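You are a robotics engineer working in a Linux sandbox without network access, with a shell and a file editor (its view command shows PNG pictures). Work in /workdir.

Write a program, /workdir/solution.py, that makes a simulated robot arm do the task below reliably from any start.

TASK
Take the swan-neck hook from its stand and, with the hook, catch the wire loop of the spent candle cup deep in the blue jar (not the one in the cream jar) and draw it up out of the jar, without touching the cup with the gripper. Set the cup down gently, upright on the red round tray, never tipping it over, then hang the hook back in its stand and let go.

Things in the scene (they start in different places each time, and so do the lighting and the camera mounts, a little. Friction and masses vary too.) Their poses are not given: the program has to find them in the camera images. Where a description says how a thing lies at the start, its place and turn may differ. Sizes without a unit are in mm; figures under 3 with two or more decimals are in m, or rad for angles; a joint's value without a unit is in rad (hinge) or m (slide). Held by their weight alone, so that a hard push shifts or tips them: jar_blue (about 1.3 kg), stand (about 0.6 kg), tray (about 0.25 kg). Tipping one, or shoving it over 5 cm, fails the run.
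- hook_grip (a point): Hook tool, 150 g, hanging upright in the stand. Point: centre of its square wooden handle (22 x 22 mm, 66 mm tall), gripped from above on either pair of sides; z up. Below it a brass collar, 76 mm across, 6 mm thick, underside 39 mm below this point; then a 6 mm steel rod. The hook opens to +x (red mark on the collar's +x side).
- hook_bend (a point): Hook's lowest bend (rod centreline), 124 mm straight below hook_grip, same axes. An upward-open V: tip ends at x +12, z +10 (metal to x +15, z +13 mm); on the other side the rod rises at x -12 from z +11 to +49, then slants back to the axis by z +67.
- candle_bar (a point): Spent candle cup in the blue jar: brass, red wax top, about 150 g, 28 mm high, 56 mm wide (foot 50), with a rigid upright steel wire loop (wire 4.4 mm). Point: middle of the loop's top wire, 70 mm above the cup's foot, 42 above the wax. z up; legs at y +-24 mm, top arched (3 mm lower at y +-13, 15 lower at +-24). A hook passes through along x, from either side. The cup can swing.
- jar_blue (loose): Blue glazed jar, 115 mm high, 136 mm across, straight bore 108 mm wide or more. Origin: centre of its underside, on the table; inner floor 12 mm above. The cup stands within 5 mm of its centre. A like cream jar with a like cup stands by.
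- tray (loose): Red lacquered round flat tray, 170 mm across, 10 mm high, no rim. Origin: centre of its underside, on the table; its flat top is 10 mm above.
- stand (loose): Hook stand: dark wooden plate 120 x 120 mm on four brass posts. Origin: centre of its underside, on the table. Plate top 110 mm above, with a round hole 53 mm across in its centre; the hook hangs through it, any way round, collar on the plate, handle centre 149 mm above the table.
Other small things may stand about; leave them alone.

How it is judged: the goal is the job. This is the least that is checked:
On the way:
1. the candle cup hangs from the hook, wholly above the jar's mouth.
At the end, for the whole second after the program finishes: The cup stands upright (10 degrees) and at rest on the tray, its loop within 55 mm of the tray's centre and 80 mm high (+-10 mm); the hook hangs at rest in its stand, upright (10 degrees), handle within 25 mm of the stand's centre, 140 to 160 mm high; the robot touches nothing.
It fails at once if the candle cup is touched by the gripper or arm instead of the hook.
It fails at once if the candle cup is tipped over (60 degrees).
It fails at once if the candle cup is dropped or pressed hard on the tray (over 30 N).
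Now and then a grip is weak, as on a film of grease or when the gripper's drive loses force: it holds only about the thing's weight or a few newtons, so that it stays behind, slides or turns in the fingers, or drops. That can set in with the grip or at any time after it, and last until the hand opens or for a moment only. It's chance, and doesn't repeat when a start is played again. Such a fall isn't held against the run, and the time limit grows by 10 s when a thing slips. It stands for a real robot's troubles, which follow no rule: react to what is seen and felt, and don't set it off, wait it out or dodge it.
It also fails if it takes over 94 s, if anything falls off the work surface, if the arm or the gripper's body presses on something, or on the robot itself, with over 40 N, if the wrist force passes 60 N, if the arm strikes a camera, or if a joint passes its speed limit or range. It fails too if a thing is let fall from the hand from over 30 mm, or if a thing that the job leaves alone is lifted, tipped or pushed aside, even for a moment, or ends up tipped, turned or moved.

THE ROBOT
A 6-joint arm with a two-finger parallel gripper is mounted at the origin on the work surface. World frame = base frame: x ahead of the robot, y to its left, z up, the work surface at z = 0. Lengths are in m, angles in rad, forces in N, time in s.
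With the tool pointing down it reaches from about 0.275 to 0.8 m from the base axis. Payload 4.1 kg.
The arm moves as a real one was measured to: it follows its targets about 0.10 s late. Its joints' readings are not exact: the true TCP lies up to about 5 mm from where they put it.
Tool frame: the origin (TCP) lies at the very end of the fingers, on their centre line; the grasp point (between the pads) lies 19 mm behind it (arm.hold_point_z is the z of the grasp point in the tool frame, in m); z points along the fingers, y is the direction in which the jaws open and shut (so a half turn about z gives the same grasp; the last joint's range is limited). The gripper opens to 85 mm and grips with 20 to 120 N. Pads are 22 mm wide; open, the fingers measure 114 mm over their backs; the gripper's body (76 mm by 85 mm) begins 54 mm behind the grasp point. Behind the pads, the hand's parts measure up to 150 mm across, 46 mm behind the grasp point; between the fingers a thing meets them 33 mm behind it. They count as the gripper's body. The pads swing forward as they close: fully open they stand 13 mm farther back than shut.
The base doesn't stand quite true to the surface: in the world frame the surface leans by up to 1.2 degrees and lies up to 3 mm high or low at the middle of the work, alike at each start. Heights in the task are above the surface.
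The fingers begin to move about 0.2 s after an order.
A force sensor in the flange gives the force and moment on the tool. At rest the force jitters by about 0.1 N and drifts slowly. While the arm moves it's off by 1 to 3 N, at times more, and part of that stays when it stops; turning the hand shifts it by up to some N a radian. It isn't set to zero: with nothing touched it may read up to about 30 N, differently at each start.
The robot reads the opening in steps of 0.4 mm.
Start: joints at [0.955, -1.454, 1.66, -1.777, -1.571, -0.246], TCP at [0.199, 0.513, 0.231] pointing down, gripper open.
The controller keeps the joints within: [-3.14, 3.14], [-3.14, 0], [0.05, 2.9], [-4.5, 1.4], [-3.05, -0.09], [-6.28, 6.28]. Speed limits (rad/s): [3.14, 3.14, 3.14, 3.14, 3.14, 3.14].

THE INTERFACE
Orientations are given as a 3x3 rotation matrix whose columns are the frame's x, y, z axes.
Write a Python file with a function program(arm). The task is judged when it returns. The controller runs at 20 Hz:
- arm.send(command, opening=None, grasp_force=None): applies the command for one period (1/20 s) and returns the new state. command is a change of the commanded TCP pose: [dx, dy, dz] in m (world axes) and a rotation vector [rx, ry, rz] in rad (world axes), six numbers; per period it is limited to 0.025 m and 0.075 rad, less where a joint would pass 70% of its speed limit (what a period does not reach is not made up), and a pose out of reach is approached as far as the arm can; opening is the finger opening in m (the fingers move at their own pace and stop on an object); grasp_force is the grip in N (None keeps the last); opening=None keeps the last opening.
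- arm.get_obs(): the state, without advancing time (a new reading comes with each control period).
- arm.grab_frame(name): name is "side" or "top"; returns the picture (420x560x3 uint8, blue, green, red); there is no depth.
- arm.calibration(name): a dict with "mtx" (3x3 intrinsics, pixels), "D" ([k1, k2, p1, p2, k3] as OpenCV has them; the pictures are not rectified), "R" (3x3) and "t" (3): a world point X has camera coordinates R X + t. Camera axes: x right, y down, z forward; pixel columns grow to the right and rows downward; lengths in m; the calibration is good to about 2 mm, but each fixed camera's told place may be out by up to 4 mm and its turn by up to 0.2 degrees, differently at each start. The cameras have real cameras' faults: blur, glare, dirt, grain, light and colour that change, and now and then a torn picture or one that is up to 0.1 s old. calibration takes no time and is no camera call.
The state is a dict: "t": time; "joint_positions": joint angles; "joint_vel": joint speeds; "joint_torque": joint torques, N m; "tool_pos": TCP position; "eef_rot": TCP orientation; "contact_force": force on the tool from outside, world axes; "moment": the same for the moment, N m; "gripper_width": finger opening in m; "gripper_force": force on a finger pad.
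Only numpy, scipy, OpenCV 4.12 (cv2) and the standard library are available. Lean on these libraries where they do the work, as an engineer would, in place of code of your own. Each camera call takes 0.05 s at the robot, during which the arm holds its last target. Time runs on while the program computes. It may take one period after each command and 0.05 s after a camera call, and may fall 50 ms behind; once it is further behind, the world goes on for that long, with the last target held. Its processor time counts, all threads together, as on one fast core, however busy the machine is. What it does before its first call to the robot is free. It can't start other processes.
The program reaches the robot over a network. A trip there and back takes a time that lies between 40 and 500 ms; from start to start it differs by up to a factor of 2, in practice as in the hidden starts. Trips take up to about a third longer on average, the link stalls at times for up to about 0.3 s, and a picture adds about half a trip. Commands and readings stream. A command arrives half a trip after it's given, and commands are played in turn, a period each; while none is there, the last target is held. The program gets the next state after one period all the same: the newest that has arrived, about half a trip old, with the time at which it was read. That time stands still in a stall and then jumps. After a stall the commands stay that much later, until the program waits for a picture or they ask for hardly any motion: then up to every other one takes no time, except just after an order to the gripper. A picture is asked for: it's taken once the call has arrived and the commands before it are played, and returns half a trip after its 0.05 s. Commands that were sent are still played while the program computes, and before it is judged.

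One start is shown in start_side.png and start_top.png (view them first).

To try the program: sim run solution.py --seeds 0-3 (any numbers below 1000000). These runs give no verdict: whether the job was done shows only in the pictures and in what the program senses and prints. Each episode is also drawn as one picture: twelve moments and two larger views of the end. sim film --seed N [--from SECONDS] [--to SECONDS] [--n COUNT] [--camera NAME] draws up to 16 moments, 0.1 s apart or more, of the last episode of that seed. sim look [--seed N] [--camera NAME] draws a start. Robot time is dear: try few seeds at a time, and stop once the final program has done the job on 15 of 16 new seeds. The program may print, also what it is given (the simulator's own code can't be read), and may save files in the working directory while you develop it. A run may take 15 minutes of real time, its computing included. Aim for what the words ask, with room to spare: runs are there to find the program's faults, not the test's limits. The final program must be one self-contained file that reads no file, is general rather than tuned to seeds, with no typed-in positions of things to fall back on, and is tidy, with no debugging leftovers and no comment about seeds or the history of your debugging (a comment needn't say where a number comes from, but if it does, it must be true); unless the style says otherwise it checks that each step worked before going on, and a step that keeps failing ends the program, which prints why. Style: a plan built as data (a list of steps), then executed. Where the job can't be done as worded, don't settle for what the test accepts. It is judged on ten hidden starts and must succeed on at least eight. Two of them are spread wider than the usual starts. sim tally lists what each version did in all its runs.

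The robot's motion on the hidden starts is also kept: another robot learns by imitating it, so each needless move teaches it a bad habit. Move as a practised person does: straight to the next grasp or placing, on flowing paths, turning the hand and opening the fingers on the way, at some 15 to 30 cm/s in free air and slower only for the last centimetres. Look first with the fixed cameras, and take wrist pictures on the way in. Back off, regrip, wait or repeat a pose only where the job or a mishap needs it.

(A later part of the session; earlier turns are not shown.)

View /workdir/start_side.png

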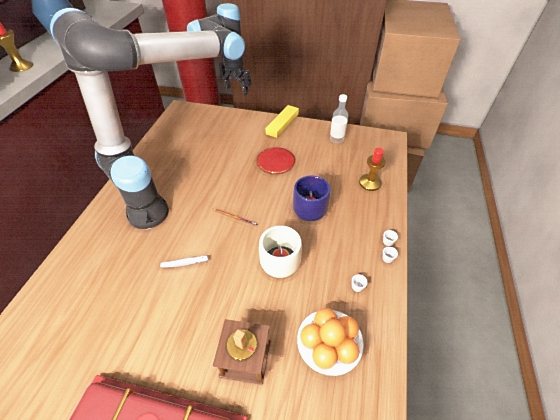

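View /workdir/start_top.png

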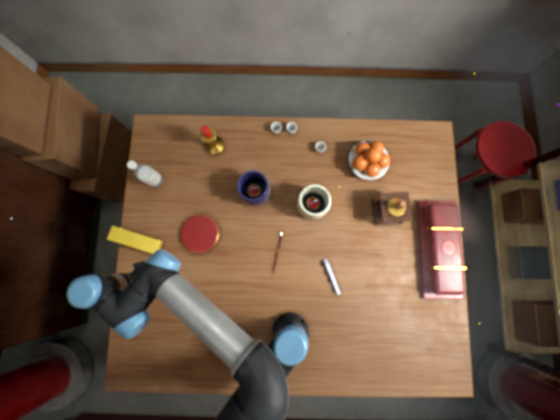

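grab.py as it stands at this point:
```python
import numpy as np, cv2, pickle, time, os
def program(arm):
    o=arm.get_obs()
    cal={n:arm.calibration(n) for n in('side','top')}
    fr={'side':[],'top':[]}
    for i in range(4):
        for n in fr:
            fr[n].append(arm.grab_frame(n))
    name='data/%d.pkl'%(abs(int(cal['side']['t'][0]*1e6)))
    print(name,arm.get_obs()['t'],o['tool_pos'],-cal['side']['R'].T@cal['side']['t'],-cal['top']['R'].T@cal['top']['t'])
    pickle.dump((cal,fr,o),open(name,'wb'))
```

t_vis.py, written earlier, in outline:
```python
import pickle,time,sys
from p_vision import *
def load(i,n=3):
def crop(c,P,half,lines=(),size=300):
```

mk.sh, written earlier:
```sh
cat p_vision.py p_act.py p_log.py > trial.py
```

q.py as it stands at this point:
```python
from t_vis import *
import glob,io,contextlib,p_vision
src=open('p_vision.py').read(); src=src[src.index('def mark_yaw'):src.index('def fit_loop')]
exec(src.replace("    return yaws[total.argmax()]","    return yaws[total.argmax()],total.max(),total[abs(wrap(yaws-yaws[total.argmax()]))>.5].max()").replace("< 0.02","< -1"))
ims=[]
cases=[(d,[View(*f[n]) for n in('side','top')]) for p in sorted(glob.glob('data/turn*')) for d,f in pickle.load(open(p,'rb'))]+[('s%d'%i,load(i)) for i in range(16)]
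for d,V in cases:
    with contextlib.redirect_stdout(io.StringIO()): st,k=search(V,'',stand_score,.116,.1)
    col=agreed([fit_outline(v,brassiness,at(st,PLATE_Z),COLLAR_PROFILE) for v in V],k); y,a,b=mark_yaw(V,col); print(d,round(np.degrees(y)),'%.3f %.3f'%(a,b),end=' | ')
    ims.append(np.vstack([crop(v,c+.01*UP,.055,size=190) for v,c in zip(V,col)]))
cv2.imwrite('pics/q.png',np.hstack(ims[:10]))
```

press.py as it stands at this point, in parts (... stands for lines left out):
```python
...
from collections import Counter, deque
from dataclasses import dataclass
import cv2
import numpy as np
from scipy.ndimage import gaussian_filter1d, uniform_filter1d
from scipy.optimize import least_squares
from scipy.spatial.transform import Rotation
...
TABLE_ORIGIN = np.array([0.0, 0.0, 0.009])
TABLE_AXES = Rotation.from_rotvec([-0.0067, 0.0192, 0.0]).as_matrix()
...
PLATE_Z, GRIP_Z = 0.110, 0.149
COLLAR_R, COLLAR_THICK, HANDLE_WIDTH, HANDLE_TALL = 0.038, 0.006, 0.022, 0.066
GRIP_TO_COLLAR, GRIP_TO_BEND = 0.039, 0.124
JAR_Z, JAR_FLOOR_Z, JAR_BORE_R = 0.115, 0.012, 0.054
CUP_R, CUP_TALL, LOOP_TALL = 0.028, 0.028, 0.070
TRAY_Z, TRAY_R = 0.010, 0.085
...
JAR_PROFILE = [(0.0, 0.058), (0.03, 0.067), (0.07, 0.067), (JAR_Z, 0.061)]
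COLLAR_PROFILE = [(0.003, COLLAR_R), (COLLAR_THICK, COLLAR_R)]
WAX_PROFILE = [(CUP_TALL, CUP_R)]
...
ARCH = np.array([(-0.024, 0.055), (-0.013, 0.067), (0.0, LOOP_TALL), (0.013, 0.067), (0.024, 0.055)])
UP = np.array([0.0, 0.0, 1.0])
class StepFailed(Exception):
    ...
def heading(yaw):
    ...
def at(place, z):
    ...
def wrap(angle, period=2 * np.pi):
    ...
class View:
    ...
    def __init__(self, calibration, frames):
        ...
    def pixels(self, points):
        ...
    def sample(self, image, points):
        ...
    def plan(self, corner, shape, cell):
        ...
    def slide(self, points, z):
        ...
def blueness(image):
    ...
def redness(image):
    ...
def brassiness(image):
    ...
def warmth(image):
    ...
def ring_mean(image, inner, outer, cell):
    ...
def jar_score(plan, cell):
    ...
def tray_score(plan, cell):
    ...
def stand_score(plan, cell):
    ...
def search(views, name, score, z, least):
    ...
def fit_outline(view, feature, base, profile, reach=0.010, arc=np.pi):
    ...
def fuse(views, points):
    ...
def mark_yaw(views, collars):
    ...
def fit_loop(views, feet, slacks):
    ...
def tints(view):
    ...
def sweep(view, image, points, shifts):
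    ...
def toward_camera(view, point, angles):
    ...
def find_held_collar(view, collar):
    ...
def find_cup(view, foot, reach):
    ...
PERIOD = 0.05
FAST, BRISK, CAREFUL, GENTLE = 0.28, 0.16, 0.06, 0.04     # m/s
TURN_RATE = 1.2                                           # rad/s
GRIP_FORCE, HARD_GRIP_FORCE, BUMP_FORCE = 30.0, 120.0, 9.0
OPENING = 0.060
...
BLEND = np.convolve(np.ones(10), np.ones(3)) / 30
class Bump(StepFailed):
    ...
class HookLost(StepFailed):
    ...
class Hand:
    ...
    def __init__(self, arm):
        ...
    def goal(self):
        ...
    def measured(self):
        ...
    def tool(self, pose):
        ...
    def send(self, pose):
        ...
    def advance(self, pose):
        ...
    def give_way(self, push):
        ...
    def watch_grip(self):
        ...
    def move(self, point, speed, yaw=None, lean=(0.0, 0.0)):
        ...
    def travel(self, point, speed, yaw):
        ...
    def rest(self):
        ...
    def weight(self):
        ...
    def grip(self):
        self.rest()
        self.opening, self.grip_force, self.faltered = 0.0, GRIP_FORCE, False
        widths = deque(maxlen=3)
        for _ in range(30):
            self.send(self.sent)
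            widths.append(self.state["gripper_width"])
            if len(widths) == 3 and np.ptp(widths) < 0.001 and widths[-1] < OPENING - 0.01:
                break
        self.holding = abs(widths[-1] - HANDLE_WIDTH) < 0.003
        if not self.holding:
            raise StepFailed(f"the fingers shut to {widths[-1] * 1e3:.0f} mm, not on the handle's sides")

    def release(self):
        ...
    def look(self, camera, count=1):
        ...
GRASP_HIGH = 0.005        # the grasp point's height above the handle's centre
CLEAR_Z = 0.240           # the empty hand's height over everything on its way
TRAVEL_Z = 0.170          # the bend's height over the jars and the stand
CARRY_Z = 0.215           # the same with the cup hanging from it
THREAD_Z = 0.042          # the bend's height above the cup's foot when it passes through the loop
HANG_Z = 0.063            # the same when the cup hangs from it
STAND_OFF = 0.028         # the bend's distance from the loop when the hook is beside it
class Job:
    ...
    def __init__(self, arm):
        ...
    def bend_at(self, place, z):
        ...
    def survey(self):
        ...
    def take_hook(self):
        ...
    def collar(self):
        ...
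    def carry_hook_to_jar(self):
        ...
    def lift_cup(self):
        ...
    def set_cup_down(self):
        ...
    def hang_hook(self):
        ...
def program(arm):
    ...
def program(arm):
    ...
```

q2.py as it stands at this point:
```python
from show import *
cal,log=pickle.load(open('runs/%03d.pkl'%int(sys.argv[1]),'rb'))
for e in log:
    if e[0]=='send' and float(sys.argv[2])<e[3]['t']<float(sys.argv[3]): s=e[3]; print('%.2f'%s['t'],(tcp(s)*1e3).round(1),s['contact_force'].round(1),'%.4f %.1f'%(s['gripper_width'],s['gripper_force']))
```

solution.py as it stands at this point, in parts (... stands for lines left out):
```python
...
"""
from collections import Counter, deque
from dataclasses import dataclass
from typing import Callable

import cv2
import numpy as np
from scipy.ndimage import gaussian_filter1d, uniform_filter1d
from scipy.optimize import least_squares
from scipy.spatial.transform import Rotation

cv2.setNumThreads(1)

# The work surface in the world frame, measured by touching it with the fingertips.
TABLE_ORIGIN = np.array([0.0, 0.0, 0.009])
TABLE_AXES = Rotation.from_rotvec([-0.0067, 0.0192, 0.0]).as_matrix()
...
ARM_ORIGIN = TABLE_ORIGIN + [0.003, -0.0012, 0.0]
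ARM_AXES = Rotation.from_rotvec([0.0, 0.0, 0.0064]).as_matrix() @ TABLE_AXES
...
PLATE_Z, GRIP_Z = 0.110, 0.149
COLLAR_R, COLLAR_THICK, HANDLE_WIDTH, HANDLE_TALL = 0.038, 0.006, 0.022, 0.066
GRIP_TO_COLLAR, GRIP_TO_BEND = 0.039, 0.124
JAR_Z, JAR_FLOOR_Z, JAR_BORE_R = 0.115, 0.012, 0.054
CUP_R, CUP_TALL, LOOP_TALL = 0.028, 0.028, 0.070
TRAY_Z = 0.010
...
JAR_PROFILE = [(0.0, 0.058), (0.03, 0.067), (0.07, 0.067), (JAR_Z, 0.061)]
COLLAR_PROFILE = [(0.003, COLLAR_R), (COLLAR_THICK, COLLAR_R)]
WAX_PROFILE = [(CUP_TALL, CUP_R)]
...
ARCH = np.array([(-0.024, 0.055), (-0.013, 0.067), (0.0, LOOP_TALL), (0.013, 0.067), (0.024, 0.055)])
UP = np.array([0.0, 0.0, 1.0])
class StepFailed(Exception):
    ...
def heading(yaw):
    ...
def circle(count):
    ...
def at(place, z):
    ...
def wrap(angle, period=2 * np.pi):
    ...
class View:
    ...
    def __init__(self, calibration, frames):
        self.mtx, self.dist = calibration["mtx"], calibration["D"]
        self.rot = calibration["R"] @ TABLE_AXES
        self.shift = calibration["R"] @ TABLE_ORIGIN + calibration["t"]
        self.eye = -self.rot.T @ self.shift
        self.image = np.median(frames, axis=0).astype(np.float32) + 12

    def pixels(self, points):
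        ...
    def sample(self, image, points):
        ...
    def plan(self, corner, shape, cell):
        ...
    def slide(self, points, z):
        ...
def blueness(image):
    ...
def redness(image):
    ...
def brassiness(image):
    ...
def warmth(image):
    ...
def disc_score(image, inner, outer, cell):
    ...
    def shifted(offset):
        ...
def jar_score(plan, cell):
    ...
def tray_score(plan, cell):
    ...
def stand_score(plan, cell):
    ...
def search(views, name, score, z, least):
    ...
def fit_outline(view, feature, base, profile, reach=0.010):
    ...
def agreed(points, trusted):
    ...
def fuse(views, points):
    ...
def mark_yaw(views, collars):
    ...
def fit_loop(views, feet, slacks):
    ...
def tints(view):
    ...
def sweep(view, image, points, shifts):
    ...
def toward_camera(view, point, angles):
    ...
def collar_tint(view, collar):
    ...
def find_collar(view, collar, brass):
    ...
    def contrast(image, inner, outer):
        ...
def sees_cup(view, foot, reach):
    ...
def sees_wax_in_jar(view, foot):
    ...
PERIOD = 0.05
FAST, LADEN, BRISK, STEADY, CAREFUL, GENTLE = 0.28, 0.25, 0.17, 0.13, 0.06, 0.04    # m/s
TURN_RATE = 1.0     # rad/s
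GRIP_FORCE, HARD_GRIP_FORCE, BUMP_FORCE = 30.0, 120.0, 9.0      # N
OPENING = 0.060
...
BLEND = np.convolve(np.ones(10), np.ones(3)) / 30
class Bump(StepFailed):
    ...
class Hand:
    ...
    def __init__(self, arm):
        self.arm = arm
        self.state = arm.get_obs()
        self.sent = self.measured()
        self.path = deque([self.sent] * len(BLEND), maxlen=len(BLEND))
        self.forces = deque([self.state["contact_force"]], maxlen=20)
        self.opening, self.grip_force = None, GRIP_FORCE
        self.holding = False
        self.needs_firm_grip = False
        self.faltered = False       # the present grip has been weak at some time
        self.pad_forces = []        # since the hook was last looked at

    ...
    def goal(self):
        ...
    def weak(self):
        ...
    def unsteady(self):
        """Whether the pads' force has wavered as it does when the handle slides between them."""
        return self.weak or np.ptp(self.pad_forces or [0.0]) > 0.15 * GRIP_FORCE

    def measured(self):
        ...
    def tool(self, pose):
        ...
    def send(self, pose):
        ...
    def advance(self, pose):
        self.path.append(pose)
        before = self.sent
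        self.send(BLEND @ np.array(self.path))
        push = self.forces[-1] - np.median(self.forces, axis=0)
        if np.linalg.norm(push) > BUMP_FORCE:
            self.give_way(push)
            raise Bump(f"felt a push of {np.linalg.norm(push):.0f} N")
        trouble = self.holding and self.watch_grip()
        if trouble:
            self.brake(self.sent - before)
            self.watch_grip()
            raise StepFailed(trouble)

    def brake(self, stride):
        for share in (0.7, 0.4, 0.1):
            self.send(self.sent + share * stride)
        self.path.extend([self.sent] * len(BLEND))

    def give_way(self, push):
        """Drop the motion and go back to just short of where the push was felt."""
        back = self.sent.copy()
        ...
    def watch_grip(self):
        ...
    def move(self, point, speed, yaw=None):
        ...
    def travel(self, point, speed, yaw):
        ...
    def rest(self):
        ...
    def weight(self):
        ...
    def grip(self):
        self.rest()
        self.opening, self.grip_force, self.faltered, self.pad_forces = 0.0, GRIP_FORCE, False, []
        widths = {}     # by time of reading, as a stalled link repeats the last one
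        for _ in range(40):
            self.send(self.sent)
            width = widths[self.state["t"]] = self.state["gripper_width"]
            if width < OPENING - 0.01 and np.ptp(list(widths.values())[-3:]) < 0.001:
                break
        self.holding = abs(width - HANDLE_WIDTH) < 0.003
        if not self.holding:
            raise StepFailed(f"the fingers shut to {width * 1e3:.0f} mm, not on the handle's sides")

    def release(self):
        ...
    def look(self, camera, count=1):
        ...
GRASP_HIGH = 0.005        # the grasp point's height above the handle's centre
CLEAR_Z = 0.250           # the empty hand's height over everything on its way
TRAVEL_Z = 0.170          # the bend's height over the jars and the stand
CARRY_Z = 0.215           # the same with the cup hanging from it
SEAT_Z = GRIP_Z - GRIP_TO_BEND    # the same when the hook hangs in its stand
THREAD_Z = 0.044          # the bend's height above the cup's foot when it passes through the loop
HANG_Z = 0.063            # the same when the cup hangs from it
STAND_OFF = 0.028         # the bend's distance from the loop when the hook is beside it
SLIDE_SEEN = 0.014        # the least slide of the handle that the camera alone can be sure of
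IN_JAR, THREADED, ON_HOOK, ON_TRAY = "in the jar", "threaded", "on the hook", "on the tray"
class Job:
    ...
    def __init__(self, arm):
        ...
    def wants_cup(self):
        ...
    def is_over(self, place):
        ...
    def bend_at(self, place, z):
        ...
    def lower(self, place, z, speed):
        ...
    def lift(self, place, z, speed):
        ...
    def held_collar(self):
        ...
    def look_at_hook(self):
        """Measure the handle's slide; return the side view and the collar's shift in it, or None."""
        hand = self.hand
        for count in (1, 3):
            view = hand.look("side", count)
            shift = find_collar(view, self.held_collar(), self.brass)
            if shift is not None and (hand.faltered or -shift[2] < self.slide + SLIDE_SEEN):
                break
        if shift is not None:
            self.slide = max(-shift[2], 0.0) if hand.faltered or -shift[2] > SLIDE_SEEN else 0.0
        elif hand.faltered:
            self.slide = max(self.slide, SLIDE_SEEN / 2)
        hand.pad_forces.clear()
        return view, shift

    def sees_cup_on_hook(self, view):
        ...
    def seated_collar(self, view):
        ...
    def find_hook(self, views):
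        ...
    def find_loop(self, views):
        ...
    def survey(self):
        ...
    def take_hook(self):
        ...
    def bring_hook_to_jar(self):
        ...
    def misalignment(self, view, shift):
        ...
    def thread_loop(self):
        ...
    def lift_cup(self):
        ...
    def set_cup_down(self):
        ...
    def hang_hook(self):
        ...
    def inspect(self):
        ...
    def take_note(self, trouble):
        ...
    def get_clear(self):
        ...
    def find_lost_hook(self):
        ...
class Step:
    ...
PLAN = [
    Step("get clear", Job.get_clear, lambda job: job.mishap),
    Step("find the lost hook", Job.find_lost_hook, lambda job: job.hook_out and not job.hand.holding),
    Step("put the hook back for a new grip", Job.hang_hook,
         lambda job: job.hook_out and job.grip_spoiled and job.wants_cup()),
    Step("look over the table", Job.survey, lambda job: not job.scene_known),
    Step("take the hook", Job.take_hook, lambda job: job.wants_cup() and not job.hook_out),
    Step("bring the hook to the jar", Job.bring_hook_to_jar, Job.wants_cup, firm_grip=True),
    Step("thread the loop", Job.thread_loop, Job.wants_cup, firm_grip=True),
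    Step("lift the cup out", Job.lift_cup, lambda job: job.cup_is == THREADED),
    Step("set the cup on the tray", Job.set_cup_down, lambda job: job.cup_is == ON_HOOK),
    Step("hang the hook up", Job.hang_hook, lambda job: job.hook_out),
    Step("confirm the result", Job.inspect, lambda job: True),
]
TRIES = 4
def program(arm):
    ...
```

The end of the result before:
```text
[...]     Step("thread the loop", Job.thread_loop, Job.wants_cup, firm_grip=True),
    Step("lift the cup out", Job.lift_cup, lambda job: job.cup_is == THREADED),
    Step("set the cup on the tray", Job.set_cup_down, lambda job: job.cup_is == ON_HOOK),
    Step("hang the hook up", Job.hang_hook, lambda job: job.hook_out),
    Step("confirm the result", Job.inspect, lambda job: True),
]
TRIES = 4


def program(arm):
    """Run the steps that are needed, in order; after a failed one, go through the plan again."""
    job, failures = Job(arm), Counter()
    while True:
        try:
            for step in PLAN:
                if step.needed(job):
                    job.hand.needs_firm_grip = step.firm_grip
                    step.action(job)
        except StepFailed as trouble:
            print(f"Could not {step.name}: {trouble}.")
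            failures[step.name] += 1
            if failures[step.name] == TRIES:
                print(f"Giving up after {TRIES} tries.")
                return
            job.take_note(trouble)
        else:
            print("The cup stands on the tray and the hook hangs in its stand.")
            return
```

```bash
cd /workdir; python3 - <<'E'
def rep(s,a,b):
    assert s.count(a)==1,(s.count(a),a); return s.replace(a,b)
s=open('p_vision.py').read()
s=rep(s,", uniform_filter1d","")
s=rep(s,"        self.image = np.median","        # The median drops a torn frame; the offset keeps colour ratios steady in the dark.\n        self.image = np.median")
open('p_vision.py','w').write(s)
s=open('p_act.py').read()
s=rep(s,'''        self.pad_forces = []        # since the hook was last looked at
''','''        self.knocked = False        # something was bumped since the hook was last looked at
        self.pad_forces = []        # the pads' force since then
''')
s=rep(s,'''        """Whether the pads' force has wavered as it does when the handle slides between them."""
        return self.weak or np.ptp(self.pad_forces or [0.0]) > 0.15 * GRIP_FORCE
''','''        """Whether the handle may have moved: the pads' force wavers when it slides between them."""
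        return self.weak or self.knocked or np.ptp(self.pad_forces or [0.0]) > 0.15 * GRIP_FORCE

    def watch_afresh(self):
        self.knocked, self.pad_forces = False, []
''')
s=rep(s,"            self.give_way(push)\n","            self.knocked = True\n            self.give_way(push)\n")
s=rep(s,"self.opening, self.grip_force, self.faltered, self.pad_forces = 0.0, GRIP_FORCE, False, []","self.opening, self.grip_force, self.faltered = 0.0, GRIP_FORCE, False\n        self.watch_afresh()")
s=rep(s,"hand.pad_forces.clear()","hand.watch_afresh()")
s=rep(s,"    def brake(self, stride):\n",'    def brake(self, stride):\n        """Drop the rest of the motion and come to a stop from the present stride per period."""\n')
open('p_act.py','w').write(s)
E
sh mk.sh; cat > q.py <<'E'
import pickle,solution as S,numpy as np
res=[]
for r in range(11,44):
    cal,log=pickle.load(open('runs/%03d.pkl'%r,'rb')); sc=[e[2] for e in log if e[0]=='note' and e[1]=='scene'][0]
    A=[e for e in log if e[0]=='frame' and e[1]=='side']; j=S.Job.__new__(S.Job); j.stand=sc['st']; j.hook_error=sc['col'][0]-S.at(sc['st'],.11)
    j.brass=S.collar_tint(S.View(cal['side'],[e[2] for e in A[:3]]),sc['col'][0])
    res.append([j.seated_collar(S.View(cal['side'],[A[k][2]])) is not None for k in(3,-1)])
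print('hook away -> seen:',[11+i for i,r in enumerate(res) if r[0]],'hook back -> seen:',sum(r[1] for r in res),'of',len(res))
E
python3 q.py; sim run solution.py --seeds 2000-2007 | tee f1.log | sed 's/peaks (.*limit)://' | grep -v printed
```

```text
hook away -> seen: [12, 19, 38, 39] hook back -> seen: 33 of 33
seed 2000: ran (25.82 s, 0.2 s of it while the program computed)
   {'wrist_N': 4.02, 'joint_speed': 0.41}
    The cup stands on the tray and the hook hangs in its stand.
seed 2001: ran (41.64 s, 0.77 s of it while the program computed)
   {'wrist_N': 2.58, 'joint_speed': 0.24}
    Could not take the hook: the fingers shut to 0 mm, not on the handle's sides.
    Could not take the hook: the fingers shut to 0 mm, not on the handle's sides.
    Could not take the hook: the fingers shut to 0 mm, not on the handle's sides.
    Could not take the hook: the fingers shut to 0 mm, not on the handle's sides.
    Giving up after 4 tries.
seed 2002: ran (26.54 s, 0.22 s of it while the program computed)
   {'wrist_N': 3.77, 'joint_speed': 0.4}
    The cup stands on the tray and the hook hangs in its stand.
seed 2003: ran (23.21 s, 0.22 s of it while the program computed)
   {'wrist_N': 3.34, 'joint_speed': 0.19}
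    The cup stands on the tray and the hook hangs in its stand.
seed 2004: ran (7.2 s, 0.39 s of it while the program computed)
   {'wrist_N': 0.09, 'joint_speed': 0.02}
    Could not look over the table: the hook in its stand is not to be seen.
    Could not look over the table: the hook in its stand is not to be seen.
    Could not look over the table: the hook in its stand is not to be seen.
    Could not look over the table: the hook in its stand is not to be seen.
    Giving up after 4 tries.
seed 2005: ran (23.66 s, 0.21 s of it while the program computed)
   {'wrist_N': 3.01, 'joint_speed': 0.39}
    The cup stands on the tray and the hook hangs in its stand.
seed 2006: ran (26.45 s, 0.22 s of it while the program computed)
   {'wrist_N': 3.17, 'joint_speed': 0.27}
    The cup stands on the tray and the hook hangs in its stand.
seed 2007: ran (25.27 s, 0.2 s of it while the program computed)
   {'wrist_N': 4.48, 'joint_speed': 0.21}
    The cup stands on the tray and the hook hangs in its stand.
seed 2000 drawn, picture: /workdir/pics/film_77_2000.png
seed 2001 drawn, picture: /workdir/pics/film_77_2001.png
seed 2002 drawn, picture: /workdir/pics/film_77_2002.png
seed 2003 drawn, picture: /workdir/pics/film_77_2003.png
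seed 2004 drawn, picture: /workdir/pics/film_77_2004.png
seed 2005 drawn, picture: /workdir/pics/film_77_2005.png
seed 2006 drawn, picture: /workdir/pics/film_77_2006.png
seed 2007 drawn, picture: /workdir/pics/film_77_2007.png
8 run
```

View /workdir/pics/film_77_2001.png

View /workdir/pics/film_77_2004.png

```bash
cd /workdir; sim run grab.py --seeds 2001 > g.log;  sim run grab.py --seeds 2004 >> g.log; i=16; for f in $(grep -o 'data/[0-9]*.pkl' g.log); do mv $f data/s$i.pkl; i=$((i+1)); done
cat > q.py <<'E'
from t_vis import *
ims=[]
for i in(16,17):
    V=load(i)
    try: search(V,'stand',stand_score,.116,-1)
    except Exception as e: print(e)
    ims.append(np.hstack([np.clip(v.image-12,0,255).astype(np.uint8) for v in V]))
cv2.imwrite('pics/q.png',cv2.resize(np.vstack(ims),None,fx=1.7,fy=1.7,interpolation=cv2.INTER_CUBIC))
E
python3 q.py
```

View /workdir/pics/q.png

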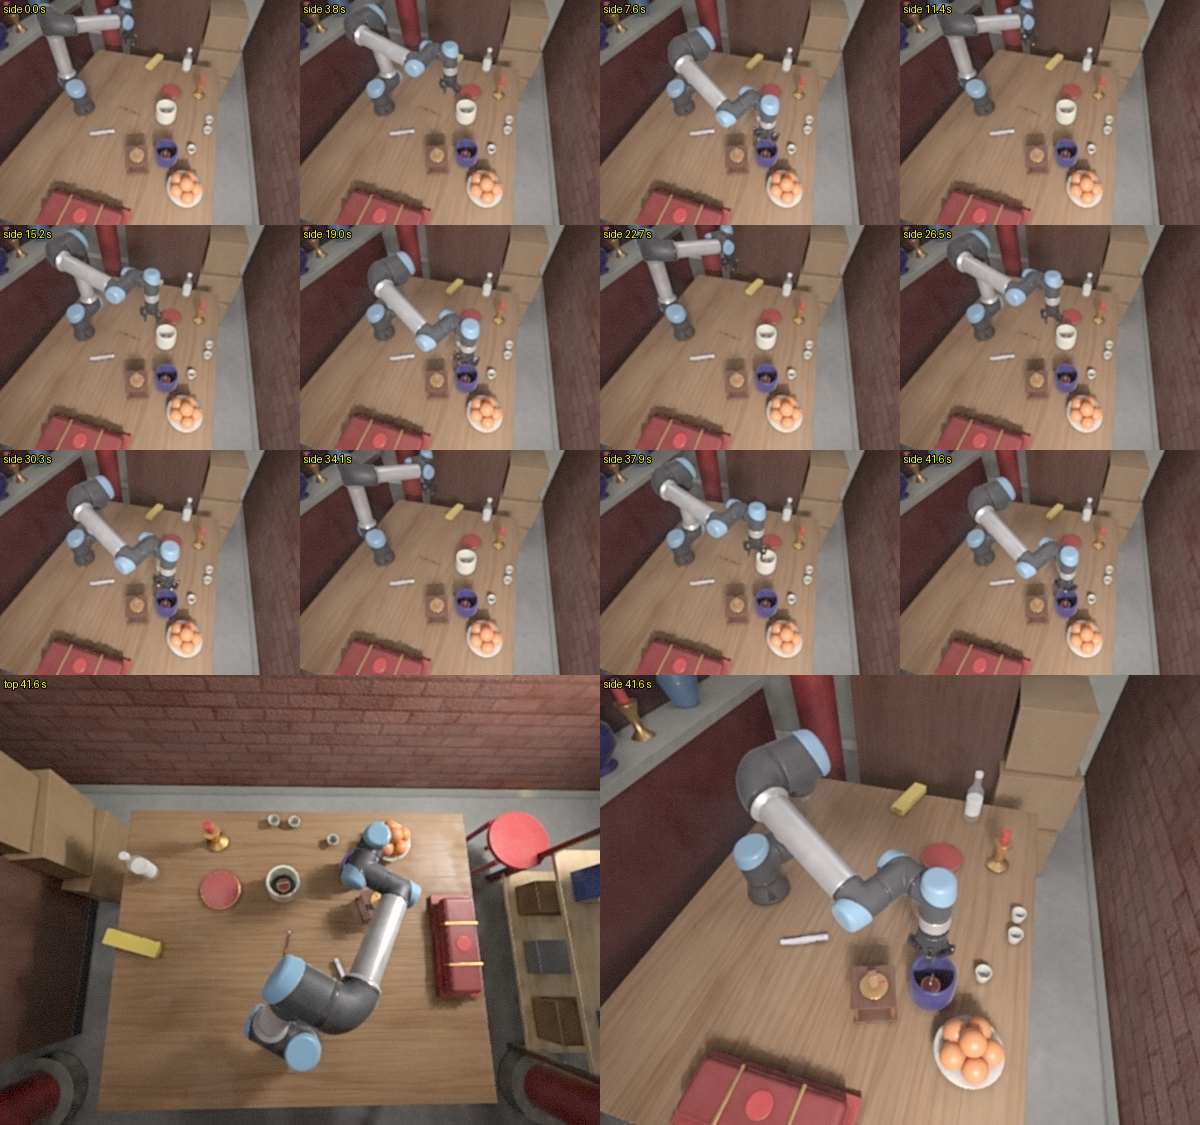

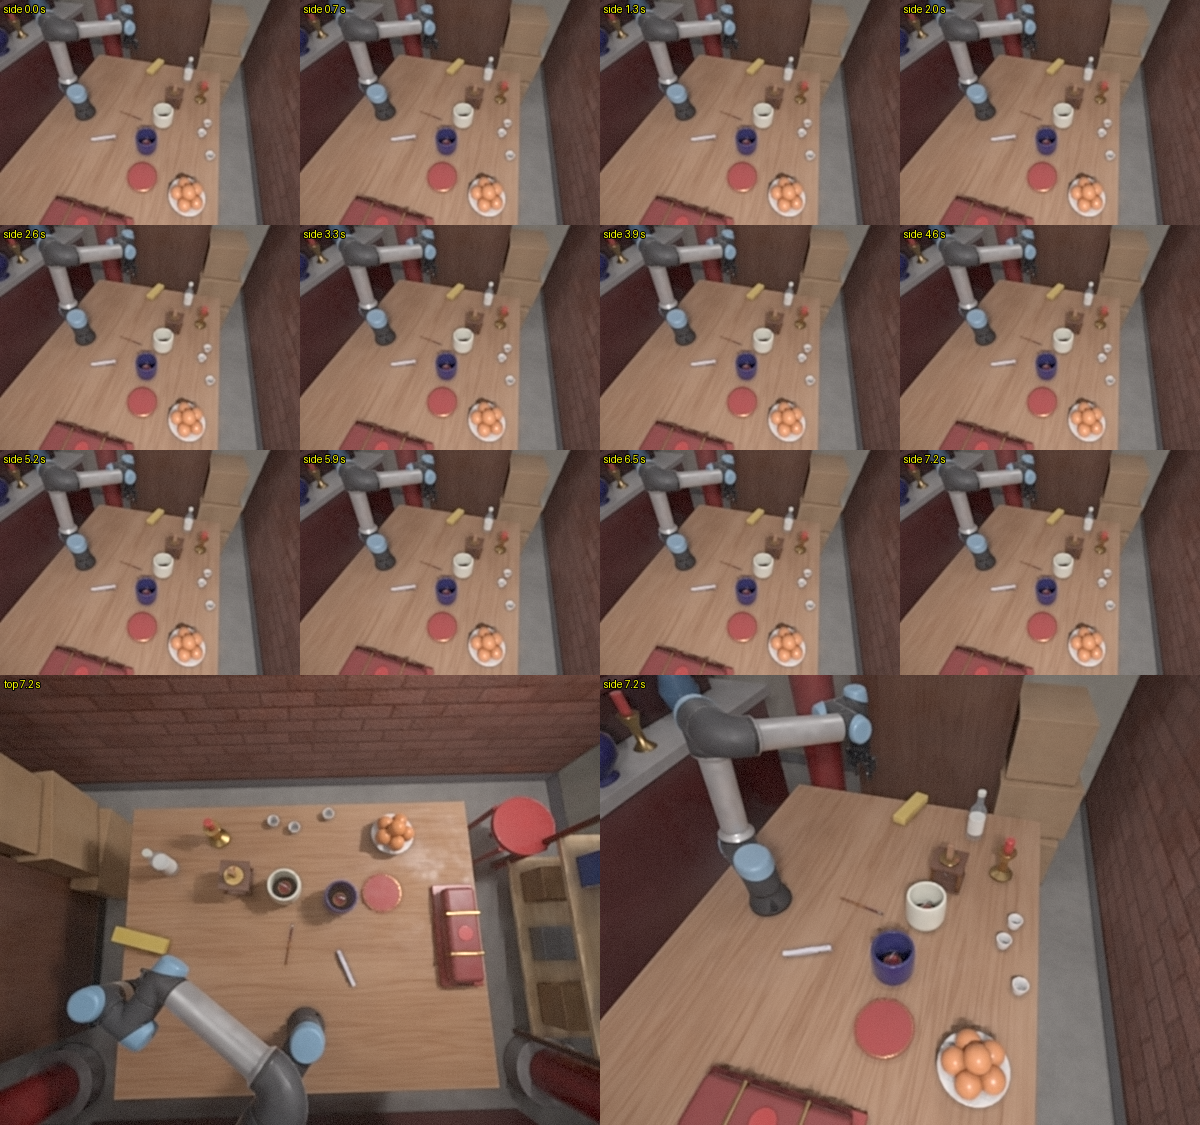

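```text
stand [ 0.638 -0.208] [-0.71, 0.31] next 0.21
stand [0.37  0.452] [0.11, -0.02] next 0.09
```

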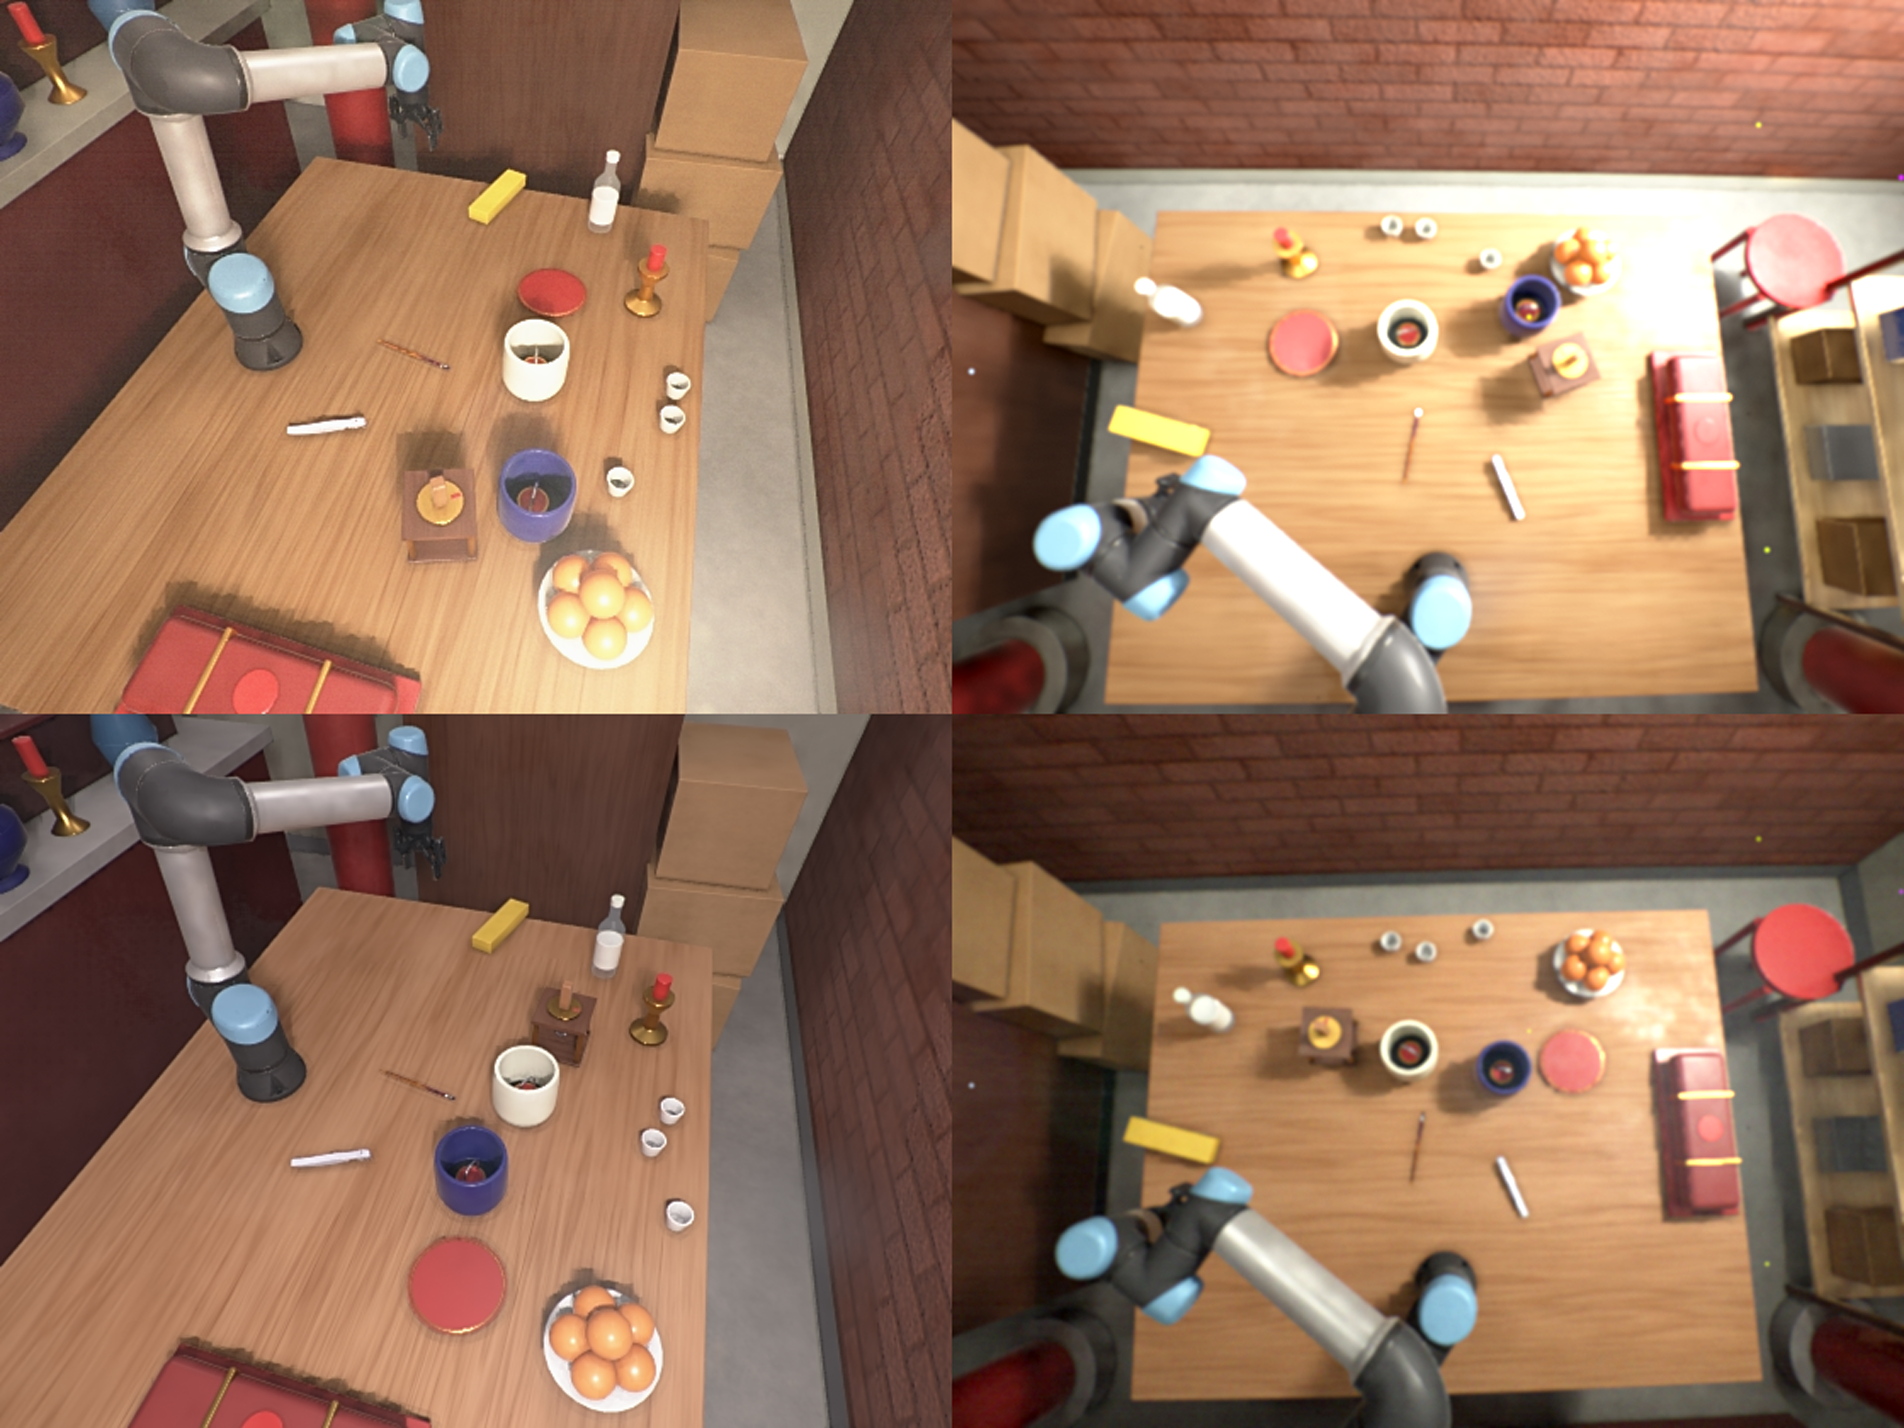

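```bash
cd /workdir; sed -i 's/range(4)/range(3)/; s/abs(int(cal\[.side.\]\[.t.\]\[0\]\*1e6))/abs(int(cal["side"]["t"][0]*1e9))/' grab.py; sim run grab.py --seeds 300-329 > g.log; i=18; for f in $(grep -o 'data/[0-9]*.pkl' g.log); do mv $f data/s$i.pkl; i=$((i+1)); done; echo $i
cat > alld.py <<'E'
from t_vis import *
def everything():
    out=[('s%d'%i,load(i)) for i in range(48)]
    for r in range(26,38):
        cal,log=pickle.load(open('runs/%03d.pkl'%r,'rb')); A=[e for e in log if e[0]=='frame'][:6]
        out.append(('r%d'%r,[View(cal[n],[e[2] for e in A if e[1]==n]) for n in('side','top')]))
    return out
E
cat > q.py <<'E'
from alld import *
cell,shape=.004,(210,360); places=np.array([.05,-.72])+cell*np.indices(shape).transpose(1,2,0); reach=np.linalg.norm(places,axis=-1)
def terms(plan):
    b,g,r=cv2.split(np.log(plan))
    table=np.log(cv2.medianBlur(np.uint8(plan[...,1]-12),91)+12.).astype(np.float32)
    gg=cv2.GaussianBlur(g,(0,0),1); ring=np.sort(np.stack([cv2.warpAffine(gg,np.column_stack([np.eye(2),.049*w[:2]/cell]),shape[::-1],borderMode=1) for w in circle(16)],-1))[...,8:13].mean(-1)
    return disc_score(g,.028,.049,cell),disc_score(g-b,.028,.049,cell),disc_score(2*g-b-r,.028,.049,cell),table-ring
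var={'gb':lambda t:np.minimum(t[0],2*t[1]),'2g':lambda t:t[2],'2g+l':lambda t:np.minimum(t[0]+.1,t[2]*2),'2g+d':lambda t:np.minimum(t[2],t[3]),'all':lambda t:np.minimum.reduce([t[0]+.1,t[2]*1.5,t[3]*1.5])}
comb={'sum':lambda a,b:a+b,'min':np.minimum,'s+2m':lambda a,b:a+b+2*np.minimum(a,b)}
R={};ims=[]
for n,V in everything():
    T=[terms(v.plan(np.array([.05,-.72,.116]),shape,cell)) for v in V]
    ref=None
    for k in ['all']+list(var)[:-1]:
        for c in ['s+2m','sum','min']:
            s=comb[c](*[var[k](t) for t in T]); s[(reach<.26)|(reach>.84)]=-9
            if ref is None: ref=places[np.unravel_index(s.argmax(),shape)]; ims.append(crop(V[0],at(ref,.116),.08,size=150))
            near=np.linalg.norm(places-ref,axis=-1)
            R.setdefault((k,c),[]).append((s[near<.012].max(),s[near>.03].max(),n))
for k,v in R.items():
    v.sort(key=lambda x:-x[1]/max(x[0],1e-3)); print(k,'min true %.2f'%min(x[0] for x in v),['%s %.2f/%.2f'%(x[2],x[0],x[1]) for x in v[:4]])
cv2.imwrite('pics/q.png',np.vstack([np.hstack(ims[i:i+12]) for i in range(0,60,12)]))
E
python3 q.py
```

View /workdir/pics/q.png

```text
48
('all', 's+2m') min true 0.21 ['s42 0.22/0.10', 's19 0.31/0.14', 's22 0.49/0.16', 's47 0.21/0.06']
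('all', 'sum') min true 0.19 ['s10 0.46/0.21', 's22 0.43/0.18', 's20 0.68/0.27', 's41 0.43/0.17']
('all', 'min') min true -0.02 ['s42 -0.02/0.02', 's19 0.01/0.03', 's47 0.02/0.01', 's22 0.04/0.01']
('gb', 's+2m') min true 0.19 ['r33 0.26/0.37', 's45 0.19/0.24', 's33 0.24/0.23', 's41 0.56/0.35']
('gb', 'sum') min true 0.32 ['r33 0.32/0.42', 's16 0.38/0.38', 's45 0.39/0.38', 's11 0.45/0.43']
('gb', 'min') min true -0.05 ['s33 -0.04/0.01', 's45 -0.05/0.01', 's31 0.06/0.02', 's41 0.03/0.01']
('2g', 's+2m') min true 0.31 ['r33 0.31/0.31', 's33 0.39/0.37', 's37 0.76/0.59', 's22 0.33/0.20']
('2g', 'sum') min true 0.29 ['r33 0.30/0.33', 's33 0.35/0.38', 'r34 0.35/0.36', 's10 0.43/0.43']
('2g', 'min') min true 0.02 ['s22 0.02/0.03', 's33 0.02/0.02', 'r33 0.03/0.02', 's37 0.10/0.07']
('2g+l', 's+2m') min true 0.48 ['r33 0.48/0.51', 's11 1.09/0.66', 's45 0.59/0.34', 's41 1.05/0.57']
('2g+l', 'sum') min true 0.45 ['r33 0.45/0.59', 's11 0.62/0.62', 's45 0.59/0.55', 'r34 0.66/0.57']
('2g+l', 'min') min true 0.04 ['s33 0.04/0.04', 's45 0.05/0.04', 'r33 0.07/0.05', 's22 0.05/0.03']
('2g+d', 's+2m') min true 0.15 ['s19 0.27/0.26', 's33 0.39/0.37', 's37 0.68/0.59', 's10 0.48/0.32']
('2g+d', 'sum') min true 0.14 ['s47 0.14/0.18', 's10 0.31/0.35', 's33 0.34/0.38', 's37 0.48/0.51']
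('2g+d', 'min') min true -0.02 ['s42 -0.02/0.01', 's19 0.01/0.04', 's22 0.02/0.03', 's47 0.01/0.01']
```

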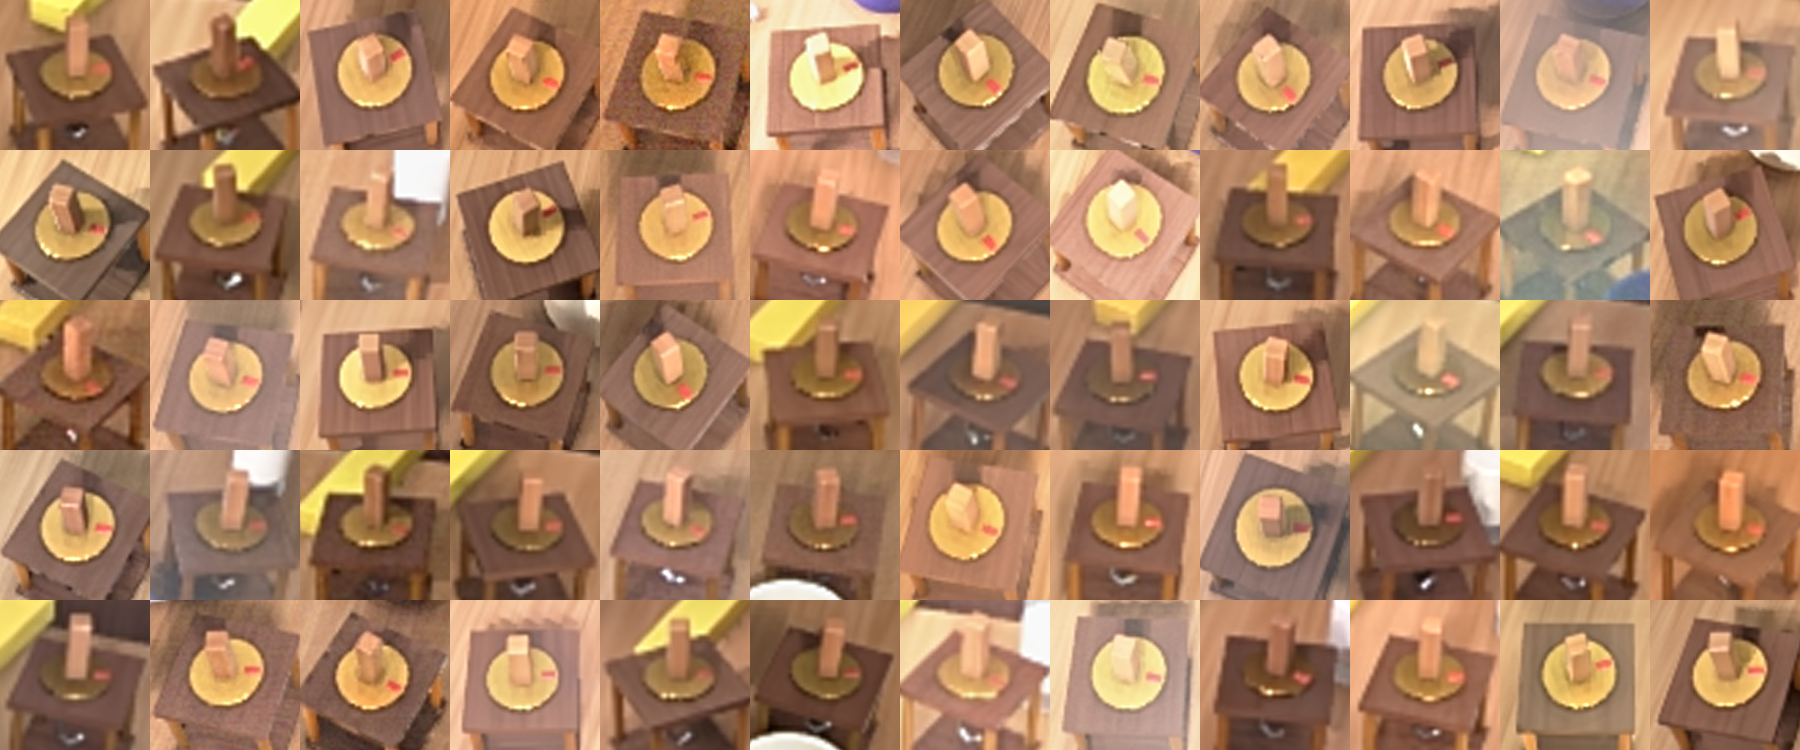

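```bash
cd /workdir; python3 - <<'E'
s=open('q.py').read()
s=s.replace("table-ring\n","table-ring,table-np.log(cv2.medianBlur(np.uint8(plan[...,1]-12),31)+12.)\n")
s=s.replace(s[s.index("var={"):s.index("comb=")],"var={**{'d%d+%.2f'%(k,o):(lambda t,k=k,o=o:np.minimum.reduce([t[0]+.1,t[2]*1.5,t[k]*1.5+o])) for k in(3,4) for o in(0,.07,.15,.25)},'all':lambda t:np.minimum.reduce([t[0]+.1,t[2]*1.5,t[3]*1.5])}\n").replace("['s+2m','sum','min']","['s+2m']")
exec(s)
E
```

```text
('all', 's+2m') min true 0.21 ['s42 0.22/0.10', 's19 0.31/0.14', 's22 0.49/0.16', 's47 0.21/0.06']
('d3+0.00', 's+2m') min true 0.21 ['s42 0.22/0.10', 's19 0.31/0.14', 's22 0.49/0.16', 's47 0.21/0.06']
('d3+0.07', 's+2m') min true 0.42 ['s22 0.49/0.16', 's19 0.52/0.16', 's42 0.49/0.14', 's20 1.19/0.26']
('d3+0.15', 's+2m') min true 0.46 ['s22 0.49/0.17', 'r34 0.83/0.21', 's20 1.21/0.26', 's19 0.76/0.16']
('d3+0.25', 's+2m') min true 0.46 ['s22 0.49/0.17', 'r34 0.83/0.26', 's24 1.00/0.22', 's20 1.21/0.26']
('d4+0.00', 's+2m') min true 0.07 ['s47 0.07/0.09', 's42 0.31/0.14', 's22 0.46/0.16', 's19 0.55/0.14']
('d4+0.07', 's+2m') min true 0.28 ['s47 0.28/0.10', 's22 0.49/0.17', 's42 0.58/0.14', 's20 1.17/0.26']
('d4+0.15', 's+2m') min true 0.46 ['s22 0.49/0.17', 'r34 0.83/0.25', 's47 0.52/0.13', 's45 0.59/0.14']
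('d4+0.25', 's+2m') min true 0.46 ['r33 0.46/0.22', 's22 0.49/0.18', 'r34 0.83/0.27', 's10 0.91/0.25']
```

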